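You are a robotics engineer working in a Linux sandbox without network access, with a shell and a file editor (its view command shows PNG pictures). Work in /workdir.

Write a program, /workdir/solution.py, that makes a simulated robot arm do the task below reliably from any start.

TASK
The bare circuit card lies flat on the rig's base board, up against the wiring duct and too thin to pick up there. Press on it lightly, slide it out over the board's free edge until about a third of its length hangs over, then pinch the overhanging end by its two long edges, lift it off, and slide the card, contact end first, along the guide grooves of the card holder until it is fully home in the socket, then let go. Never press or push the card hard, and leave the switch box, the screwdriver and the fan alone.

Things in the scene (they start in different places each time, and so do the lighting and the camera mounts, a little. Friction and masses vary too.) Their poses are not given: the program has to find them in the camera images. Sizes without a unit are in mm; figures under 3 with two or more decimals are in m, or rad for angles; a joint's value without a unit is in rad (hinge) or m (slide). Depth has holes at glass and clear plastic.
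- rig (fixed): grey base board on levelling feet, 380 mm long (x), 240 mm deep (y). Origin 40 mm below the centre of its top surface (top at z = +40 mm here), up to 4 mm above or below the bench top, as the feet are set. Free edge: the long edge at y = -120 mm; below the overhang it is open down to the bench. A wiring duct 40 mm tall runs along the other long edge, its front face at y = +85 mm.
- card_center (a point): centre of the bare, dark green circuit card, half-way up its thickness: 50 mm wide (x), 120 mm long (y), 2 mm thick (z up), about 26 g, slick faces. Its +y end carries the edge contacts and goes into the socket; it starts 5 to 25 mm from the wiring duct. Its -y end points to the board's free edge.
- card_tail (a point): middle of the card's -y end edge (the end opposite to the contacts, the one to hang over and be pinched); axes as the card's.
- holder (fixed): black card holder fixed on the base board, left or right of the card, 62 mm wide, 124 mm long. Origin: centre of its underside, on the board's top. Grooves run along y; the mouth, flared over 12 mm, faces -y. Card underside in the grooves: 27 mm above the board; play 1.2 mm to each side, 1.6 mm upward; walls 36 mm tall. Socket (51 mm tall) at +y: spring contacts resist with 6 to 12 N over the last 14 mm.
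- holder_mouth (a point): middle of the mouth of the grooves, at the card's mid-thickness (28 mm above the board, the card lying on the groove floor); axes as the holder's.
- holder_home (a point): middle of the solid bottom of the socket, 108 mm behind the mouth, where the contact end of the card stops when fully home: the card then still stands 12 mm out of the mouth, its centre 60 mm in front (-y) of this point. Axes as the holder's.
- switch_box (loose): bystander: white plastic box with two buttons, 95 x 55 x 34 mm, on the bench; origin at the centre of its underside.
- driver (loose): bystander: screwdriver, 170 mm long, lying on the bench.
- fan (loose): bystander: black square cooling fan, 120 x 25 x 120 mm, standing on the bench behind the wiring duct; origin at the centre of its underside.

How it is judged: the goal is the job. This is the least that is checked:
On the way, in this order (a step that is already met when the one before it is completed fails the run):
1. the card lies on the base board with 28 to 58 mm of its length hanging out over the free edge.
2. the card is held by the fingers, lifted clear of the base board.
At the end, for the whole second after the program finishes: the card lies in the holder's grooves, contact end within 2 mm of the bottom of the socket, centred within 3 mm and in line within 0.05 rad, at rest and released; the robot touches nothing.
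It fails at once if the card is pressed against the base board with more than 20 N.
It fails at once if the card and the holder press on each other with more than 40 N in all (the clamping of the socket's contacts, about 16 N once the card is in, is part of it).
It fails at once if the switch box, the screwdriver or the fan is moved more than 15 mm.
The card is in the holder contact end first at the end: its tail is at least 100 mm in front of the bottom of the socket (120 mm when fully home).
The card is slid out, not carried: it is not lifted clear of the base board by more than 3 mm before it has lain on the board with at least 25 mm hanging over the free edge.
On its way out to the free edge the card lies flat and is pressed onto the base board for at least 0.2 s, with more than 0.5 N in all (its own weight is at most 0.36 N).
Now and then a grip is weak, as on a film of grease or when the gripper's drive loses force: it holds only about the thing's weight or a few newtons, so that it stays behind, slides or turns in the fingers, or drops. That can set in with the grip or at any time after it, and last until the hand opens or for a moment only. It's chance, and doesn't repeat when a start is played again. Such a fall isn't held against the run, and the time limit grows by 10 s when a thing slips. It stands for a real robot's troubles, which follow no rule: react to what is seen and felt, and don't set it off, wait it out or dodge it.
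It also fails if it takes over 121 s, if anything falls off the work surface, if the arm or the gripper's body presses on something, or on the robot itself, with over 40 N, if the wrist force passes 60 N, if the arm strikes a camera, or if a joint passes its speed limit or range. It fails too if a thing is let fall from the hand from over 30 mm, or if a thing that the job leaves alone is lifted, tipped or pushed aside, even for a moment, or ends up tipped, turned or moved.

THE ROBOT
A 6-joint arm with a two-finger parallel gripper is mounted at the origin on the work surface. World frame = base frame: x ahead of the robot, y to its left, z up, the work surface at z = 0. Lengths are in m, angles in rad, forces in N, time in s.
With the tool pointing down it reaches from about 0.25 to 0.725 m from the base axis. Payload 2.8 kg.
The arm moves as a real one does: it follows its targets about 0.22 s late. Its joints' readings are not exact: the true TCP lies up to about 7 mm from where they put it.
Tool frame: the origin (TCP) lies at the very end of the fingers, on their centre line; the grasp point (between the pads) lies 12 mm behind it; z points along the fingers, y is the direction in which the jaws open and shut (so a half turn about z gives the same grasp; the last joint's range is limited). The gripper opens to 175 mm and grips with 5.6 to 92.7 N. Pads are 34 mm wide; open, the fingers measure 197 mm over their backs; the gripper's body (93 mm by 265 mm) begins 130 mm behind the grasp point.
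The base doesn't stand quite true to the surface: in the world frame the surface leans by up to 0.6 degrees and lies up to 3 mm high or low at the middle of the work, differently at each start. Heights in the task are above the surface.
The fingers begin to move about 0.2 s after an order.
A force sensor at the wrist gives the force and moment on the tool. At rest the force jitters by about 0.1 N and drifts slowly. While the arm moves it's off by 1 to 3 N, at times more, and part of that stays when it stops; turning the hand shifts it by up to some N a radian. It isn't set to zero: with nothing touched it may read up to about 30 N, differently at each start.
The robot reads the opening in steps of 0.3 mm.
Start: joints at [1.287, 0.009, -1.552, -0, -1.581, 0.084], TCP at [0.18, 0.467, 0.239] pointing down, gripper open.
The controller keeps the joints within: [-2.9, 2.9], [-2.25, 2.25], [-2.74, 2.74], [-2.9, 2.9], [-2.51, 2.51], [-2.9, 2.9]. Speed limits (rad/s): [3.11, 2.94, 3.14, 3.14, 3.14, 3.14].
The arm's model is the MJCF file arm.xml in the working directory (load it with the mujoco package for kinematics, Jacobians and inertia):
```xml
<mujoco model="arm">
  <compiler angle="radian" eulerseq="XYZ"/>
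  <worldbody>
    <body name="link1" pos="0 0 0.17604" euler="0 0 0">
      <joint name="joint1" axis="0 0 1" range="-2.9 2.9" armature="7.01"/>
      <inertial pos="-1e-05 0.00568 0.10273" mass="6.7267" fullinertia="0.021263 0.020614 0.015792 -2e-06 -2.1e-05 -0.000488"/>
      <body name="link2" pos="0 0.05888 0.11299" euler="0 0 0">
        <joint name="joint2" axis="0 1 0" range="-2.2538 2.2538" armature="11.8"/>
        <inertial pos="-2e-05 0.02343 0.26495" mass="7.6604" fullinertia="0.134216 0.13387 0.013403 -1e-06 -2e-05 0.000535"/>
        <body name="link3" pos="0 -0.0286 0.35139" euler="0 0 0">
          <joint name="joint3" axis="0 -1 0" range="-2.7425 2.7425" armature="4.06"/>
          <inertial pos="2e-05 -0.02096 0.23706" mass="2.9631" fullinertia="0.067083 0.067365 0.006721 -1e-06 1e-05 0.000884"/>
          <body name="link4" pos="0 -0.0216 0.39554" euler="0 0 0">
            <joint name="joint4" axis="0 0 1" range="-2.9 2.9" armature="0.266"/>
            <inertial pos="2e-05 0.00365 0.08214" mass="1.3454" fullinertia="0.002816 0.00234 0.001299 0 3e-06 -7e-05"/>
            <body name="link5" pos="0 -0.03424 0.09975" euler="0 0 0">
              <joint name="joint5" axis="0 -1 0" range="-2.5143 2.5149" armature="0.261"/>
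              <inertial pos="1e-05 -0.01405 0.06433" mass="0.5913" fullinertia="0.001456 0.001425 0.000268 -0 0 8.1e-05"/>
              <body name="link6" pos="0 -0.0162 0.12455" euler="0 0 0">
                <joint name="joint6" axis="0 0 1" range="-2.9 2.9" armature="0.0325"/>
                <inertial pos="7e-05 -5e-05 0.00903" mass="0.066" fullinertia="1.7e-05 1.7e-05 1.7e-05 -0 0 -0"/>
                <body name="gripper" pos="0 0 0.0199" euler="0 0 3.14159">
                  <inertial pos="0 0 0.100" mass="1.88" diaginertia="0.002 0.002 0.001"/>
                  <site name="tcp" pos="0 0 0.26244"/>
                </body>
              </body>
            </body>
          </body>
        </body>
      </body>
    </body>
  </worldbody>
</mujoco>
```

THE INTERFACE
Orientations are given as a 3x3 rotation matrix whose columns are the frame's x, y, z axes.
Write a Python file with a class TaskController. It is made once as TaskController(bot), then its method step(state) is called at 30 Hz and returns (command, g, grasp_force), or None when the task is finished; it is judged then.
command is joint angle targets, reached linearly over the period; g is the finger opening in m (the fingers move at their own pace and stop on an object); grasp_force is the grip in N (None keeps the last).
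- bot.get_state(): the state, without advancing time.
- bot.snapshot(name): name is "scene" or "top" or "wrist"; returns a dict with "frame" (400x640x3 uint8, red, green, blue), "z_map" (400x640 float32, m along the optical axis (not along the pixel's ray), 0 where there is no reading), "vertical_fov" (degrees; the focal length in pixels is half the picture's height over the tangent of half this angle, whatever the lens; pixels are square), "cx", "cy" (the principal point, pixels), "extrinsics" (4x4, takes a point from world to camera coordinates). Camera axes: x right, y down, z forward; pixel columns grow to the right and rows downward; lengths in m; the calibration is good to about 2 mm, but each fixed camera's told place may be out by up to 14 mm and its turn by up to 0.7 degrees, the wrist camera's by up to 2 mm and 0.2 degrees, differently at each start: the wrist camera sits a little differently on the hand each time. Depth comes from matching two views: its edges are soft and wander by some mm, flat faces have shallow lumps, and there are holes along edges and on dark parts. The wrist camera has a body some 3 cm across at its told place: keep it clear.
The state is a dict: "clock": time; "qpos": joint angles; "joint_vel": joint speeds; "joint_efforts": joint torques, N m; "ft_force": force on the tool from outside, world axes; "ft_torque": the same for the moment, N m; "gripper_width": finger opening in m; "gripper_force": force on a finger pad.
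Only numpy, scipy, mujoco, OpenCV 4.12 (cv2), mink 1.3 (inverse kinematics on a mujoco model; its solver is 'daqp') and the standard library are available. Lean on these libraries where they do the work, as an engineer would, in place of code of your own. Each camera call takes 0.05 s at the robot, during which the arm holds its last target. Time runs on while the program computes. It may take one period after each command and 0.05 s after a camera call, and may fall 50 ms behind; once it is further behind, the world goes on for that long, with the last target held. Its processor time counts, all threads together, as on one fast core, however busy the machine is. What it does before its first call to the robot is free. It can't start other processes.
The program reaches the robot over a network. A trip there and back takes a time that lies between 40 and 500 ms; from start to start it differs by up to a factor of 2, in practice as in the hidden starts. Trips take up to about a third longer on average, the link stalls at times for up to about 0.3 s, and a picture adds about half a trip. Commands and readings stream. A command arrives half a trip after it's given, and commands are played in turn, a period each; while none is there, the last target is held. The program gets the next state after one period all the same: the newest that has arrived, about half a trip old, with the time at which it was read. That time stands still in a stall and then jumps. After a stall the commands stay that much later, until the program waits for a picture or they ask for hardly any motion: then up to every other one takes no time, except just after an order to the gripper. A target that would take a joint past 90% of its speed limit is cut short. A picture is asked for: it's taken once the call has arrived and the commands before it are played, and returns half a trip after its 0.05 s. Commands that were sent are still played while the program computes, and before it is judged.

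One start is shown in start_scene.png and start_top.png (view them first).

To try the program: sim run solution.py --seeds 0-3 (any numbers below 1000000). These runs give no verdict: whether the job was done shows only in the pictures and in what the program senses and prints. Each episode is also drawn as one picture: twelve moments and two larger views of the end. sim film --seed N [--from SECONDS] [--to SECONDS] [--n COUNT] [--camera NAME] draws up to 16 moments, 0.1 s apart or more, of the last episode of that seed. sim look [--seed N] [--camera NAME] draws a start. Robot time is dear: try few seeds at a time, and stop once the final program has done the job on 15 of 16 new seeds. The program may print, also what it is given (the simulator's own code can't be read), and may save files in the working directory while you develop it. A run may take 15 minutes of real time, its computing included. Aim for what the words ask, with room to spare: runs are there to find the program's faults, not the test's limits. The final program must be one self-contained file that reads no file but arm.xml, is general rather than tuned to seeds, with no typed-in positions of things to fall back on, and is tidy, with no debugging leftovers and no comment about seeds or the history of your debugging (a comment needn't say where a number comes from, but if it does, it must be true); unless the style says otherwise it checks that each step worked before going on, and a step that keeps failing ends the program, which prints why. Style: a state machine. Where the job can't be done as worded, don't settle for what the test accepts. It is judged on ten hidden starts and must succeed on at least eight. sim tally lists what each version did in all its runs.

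View /workdir/start_scene.png

View /workdir/start_top.png

```bash
cd /workdir; ls -la; cat arm.xml | head -5; sim --help; sim run --help; sim film --help; sim look --help; nproc; python -V
```

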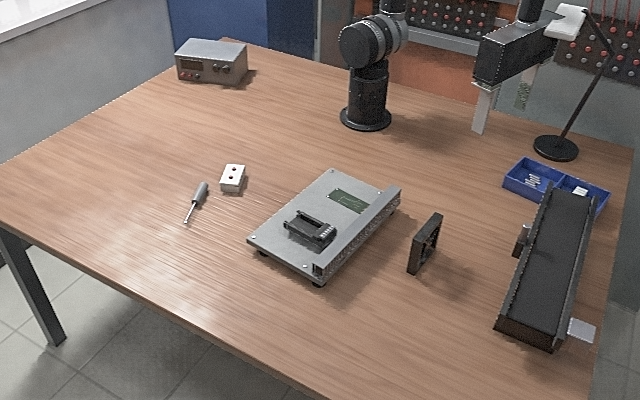

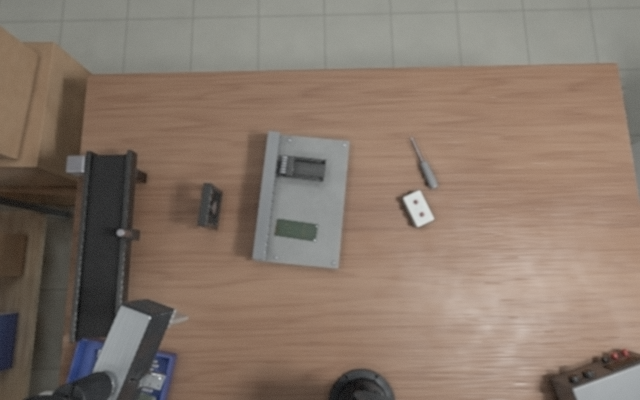

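```text
total 704
drwxr-xr-x  3 agent agent   4096 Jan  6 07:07 .
drwxr-xr-x 23 root  root    4096 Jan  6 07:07 ..
-rw-r--r--  1 agent agent   2090 Jan  1  1970 arm.xml
drwxr-xr-x  2 agent agent   4096 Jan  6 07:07 pics
-rw-r--r--  1 agent agent 408676 Jan  1  1970 start_scene.png
-rw-r--r--  1 agent agent 292920 Jan  1  1970 start_top.png
<mujoco model="arm">
  <compiler angle="radian" eulerseq="XYZ"/>
  <worldbody>
    <body name="link1" pos="0 0 0.17604" euler="0 0 0">
      <joint name="joint1" axis="0 0 1" range="-2.9 2.9" armature="7.01"/>
usage: sim [-h] {run,look,film,tally} ...

positional arguments:
  {run,look,film,tally}

options:
  -h, --help            show this help message and exit
usage: sim run [-h] [--seeds SEEDS] [--film] program

positional arguments:
  program

options:
  -h, --help     show this help message and exit
  --seeds SEEDS
  --film
usage: sim film [-h] [--seed SEED] [--from START] [--to STOP] [--n N]
                [--camera CAMERA]

options:
  -h, --help       show this help message and exit
  --seed SEED
  --from START
  --to STOP
  --n N
  --camera CAMERA
usage: sim look [-h] [--seed SEED] [--camera CAMERA]

options:
  -h, --help       show this help message and exit
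  --seed SEED
  --camera CAMERA
4
Python 3.13.15
```

```bash
cd /workdir; for s in 1 2 3 4; do sim look --seed $s --camera top; done; sim look --seed 1 --camera wrist; sim look --seed 1; ls pics; sim tally
```

```text
picture: /workdir/pics/look_1.png
picture: /workdir/pics/look_2.png
picture: /workdir/pics/look_3.png
picture: /workdir/pics/look_4.png
picture: /workdir/pics/look_5.png
picture: /workdir/pics/look_6.png
look_1.png
look_2.png
look_3.png
look_4.png
look_5.png
look_6.png
no runs yet
```

```bash
cd /workdir; python -c "
import cv2,numpy as np
im=[cv2.imread(f'pics/look_{i}.png') for i in range(1,7)]
print([i.shape for i in im])
im=[cv2.resize(i,(640,400)) for i in im]
cv2.imwrite('m.png',np.vstack([np.hstack(im[i:i+2]) for i in (0,2,4)]))"
```

View /workdir/m.png

```text
[(400, 640, 3), (400, 640, 3), (400, 640, 3), (400, 640, 3), (400, 640, 3), (400, 640, 3)]
```

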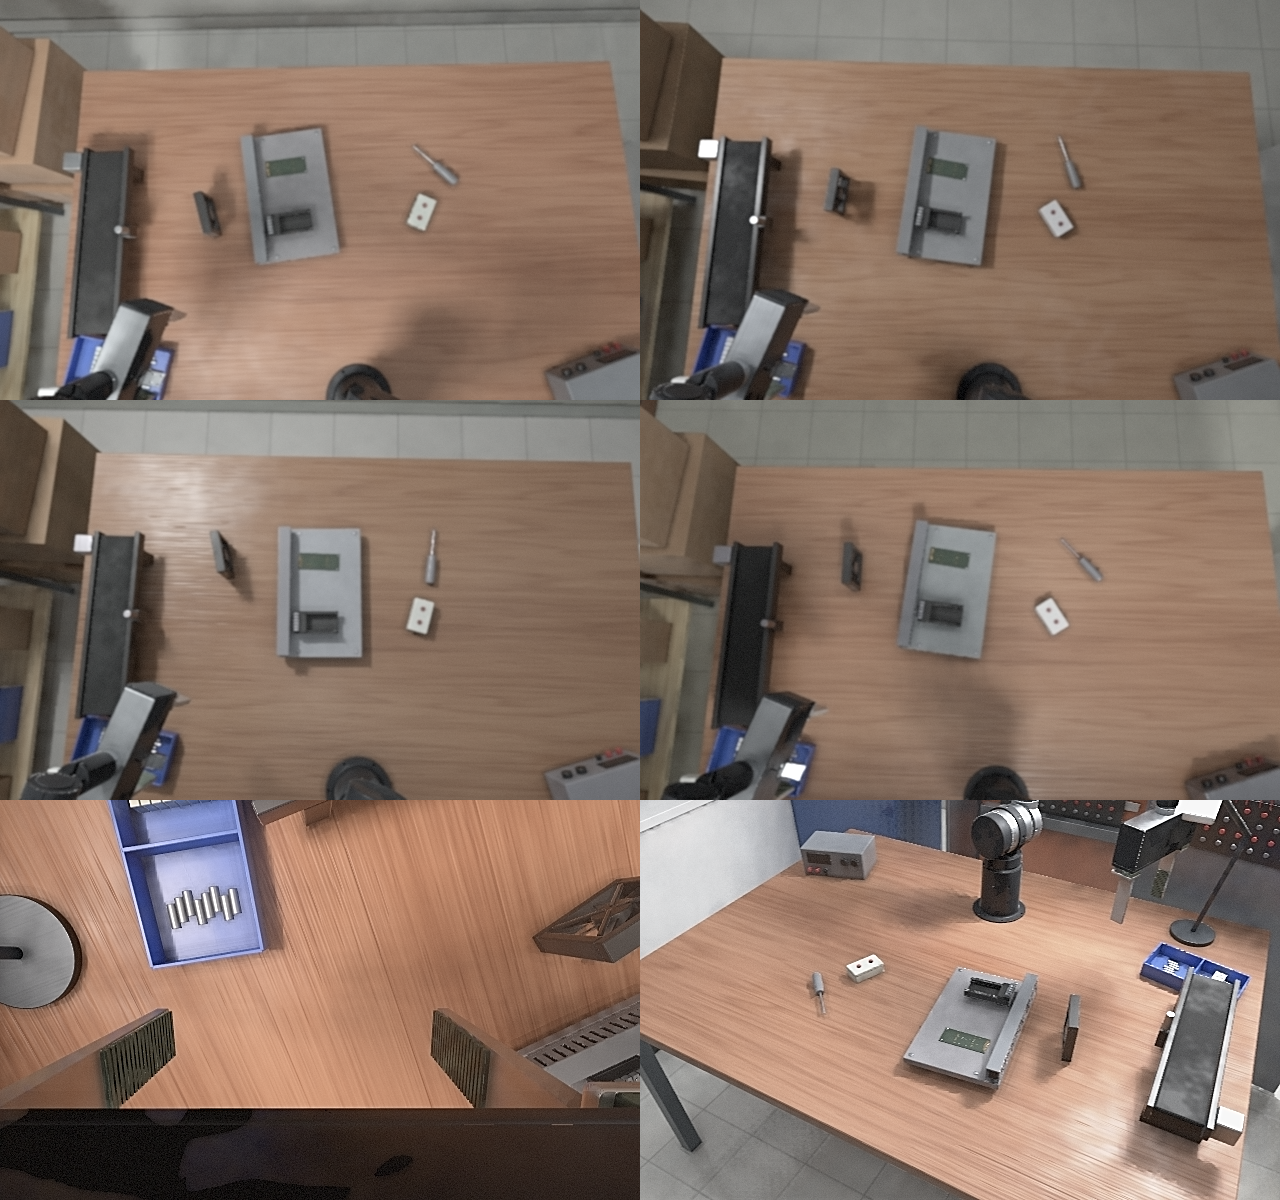

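```bash
cd /workdir; mkdir -p d; cat > ex0.py <<'E'
import numpy as np, pickle, mujoco, time, os
class TaskController:
    def __init__(s,bot):
        s.bot=bot; s.n=0; s.log=[]
        s.d={k:bot.snapshot(k) for k in('top','scene','wrist')}
        s.d['state']=bot.get_state()
    def step(s,st):
        s.n+=1; s.log.append(st)
        if s.n>15:
            s.d['log']=s.log
            i=len([f for f in os.listdir('d') if f.startswith('e0_')])
            pickle.dump(s.d,open(f'd/e0_{os.getpid()}_{i}.pk','wb'))
            print([round(l['clock'],3) for l in s.log]); print(st)
            return None
        return s.d['state']['qpos'],0.175,None
E
sim run ex0.py --seeds 0-2; ls d pics
```

```text
seed 0: ran (3.44 s)
  peaks (forces smoothed over 0.04 s; joint_speed as a share of its limit): {'wrist_N': 0.07, 'joint_speed': 0.0}
  printed:
    [1.317, 1.35, 1.367, 1.4, 1.433, 1.492, 1.525, 1.533, 1.567, 1.6, 1.675, 1.692, 1.7, 1.733, 1.767, 1.8]
    {'clock': 1.8, 'qpos': array([ 1.28660036e+00,  8.92368766e-03, -1.55221364e+00,  1.06435054e-04,
           -1.58088623e+00,  8.36040320e-02]), 'joint_vel': array([ 9.53820667e-04, -1.59041642e-03, -6.65274046e-04, -2.27493901e-04,
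            3.34790037e-05,  1.39536407e-04]), 'joint_efforts': array([ 1.24644335e-02, -3.63593057e+01,  3.13803685e+01, -1.15616040e+00,
           -6.91250992e-02, -6.14277949e-05]), 'ft_force': array([  9.6473143 ,  18.77912357, -31.62061547]), 'ft_torque': array([ 0.46962943, -0.57809523, -0.20143776]), 'gripper_force': 0.0, 'gripper_width': 0.174849}
seed 1: ran (3.34 s)
  peaks (forces smoothed over 0.04 s; joint_speed as a share of its limit): {'wrist_N': 0.03, 'joint_speed': 0.0}
  printed:
    [1.267, 1.292, 1.317, 1.35, 1.4, 1.433, 1.467, 1.467, 1.533, 1.567, 1.583, 1.617, 1.65, 1.692, 1.725, 1.733]
    {'clock': 1.7333, 'qpos': array([ 1.28660689e+00,  8.91972619e-03, -1.55299630e+00,  1.16933054e-04,
           -1.58089039e+00,  8.36005923e-02]), 'joint_vel': array([-4.24640233e-05, -1.04633606e-03, -3.26587500e-04, -1.46838587e-03,
            4.77314598e-04,  7.01091092e-04]), 'joint_efforts': array([-1.96708358e-01, -2.45505566e+01,  2.43314701e+01, -1.67446987e+00,
           -4.15367561e-02, -7.42001212e-03]), 'ft_force': array([  3.00788925, -17.54969116,  -8.06079314]), 'ft_torque': array([-0.20077998,  0.06628396, -0.21350826]), 'gripper_force': 0.0, 'gripper_width': 0.174849}
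seed 2: ran (3.09 s)
  peaks (forces smoothed over 0.04 s; joint_speed as a share of its limit): {'wrist_N': 0.03, 'joint_speed': 0.0}
  printed:
    [1.067, 1.075, 1.108, 1.158, 1.192, 1.217, 1.258, 1.292, 1.308, 1.333, 1.392, 1.425, 1.45, 1.492, 1.525, 1.558]
    {'clock': 1.5583, 'qpos': array([ 1.28660474e+00,  8.93359247e-03, -1.55300661e+00,  1.08611425e-04,
           -1.58088744e+00,  8.35894777e-02]), 'joint_vel': array([ 1.20585122e-03,  1.45521057e-03, -6.74353028e-05, -7.32623859e-04,
            4.91132070e-04,  5.17170470e-04]), 'joint_efforts': array([-2.95633976e-03, -3.67317268e+01,  2.42165245e+01, -1.12955808e+00,
           -7.16183503e-02, -1.20402864e-02]), 'ft_force': array([ -0.69919404,  -6.93473081, -27.12981288]), 'ft_torque': array([ 0.23666428,  0.36145766, -0.10039745]), 'gripper_force': 0.0, 'gripper_width': 0.174849}
seed 0 drawn, picture: /workdir/pics/film_3_0.png
seed 1 drawn, picture: /workdir/pics/film_3_1.png
seed 2 drawn, picture: /workdir/pics/film_3_2.png
3 run
d:
e0_1201_0.pk
e0_1202_2.pk
e0_1204_1.pk

pics:
film_3_0.png
film_3_1.png
film_3_2.png
look_1.png
look_2.png
look_3.png
look_4.png
look_5.png
look_6.png
```

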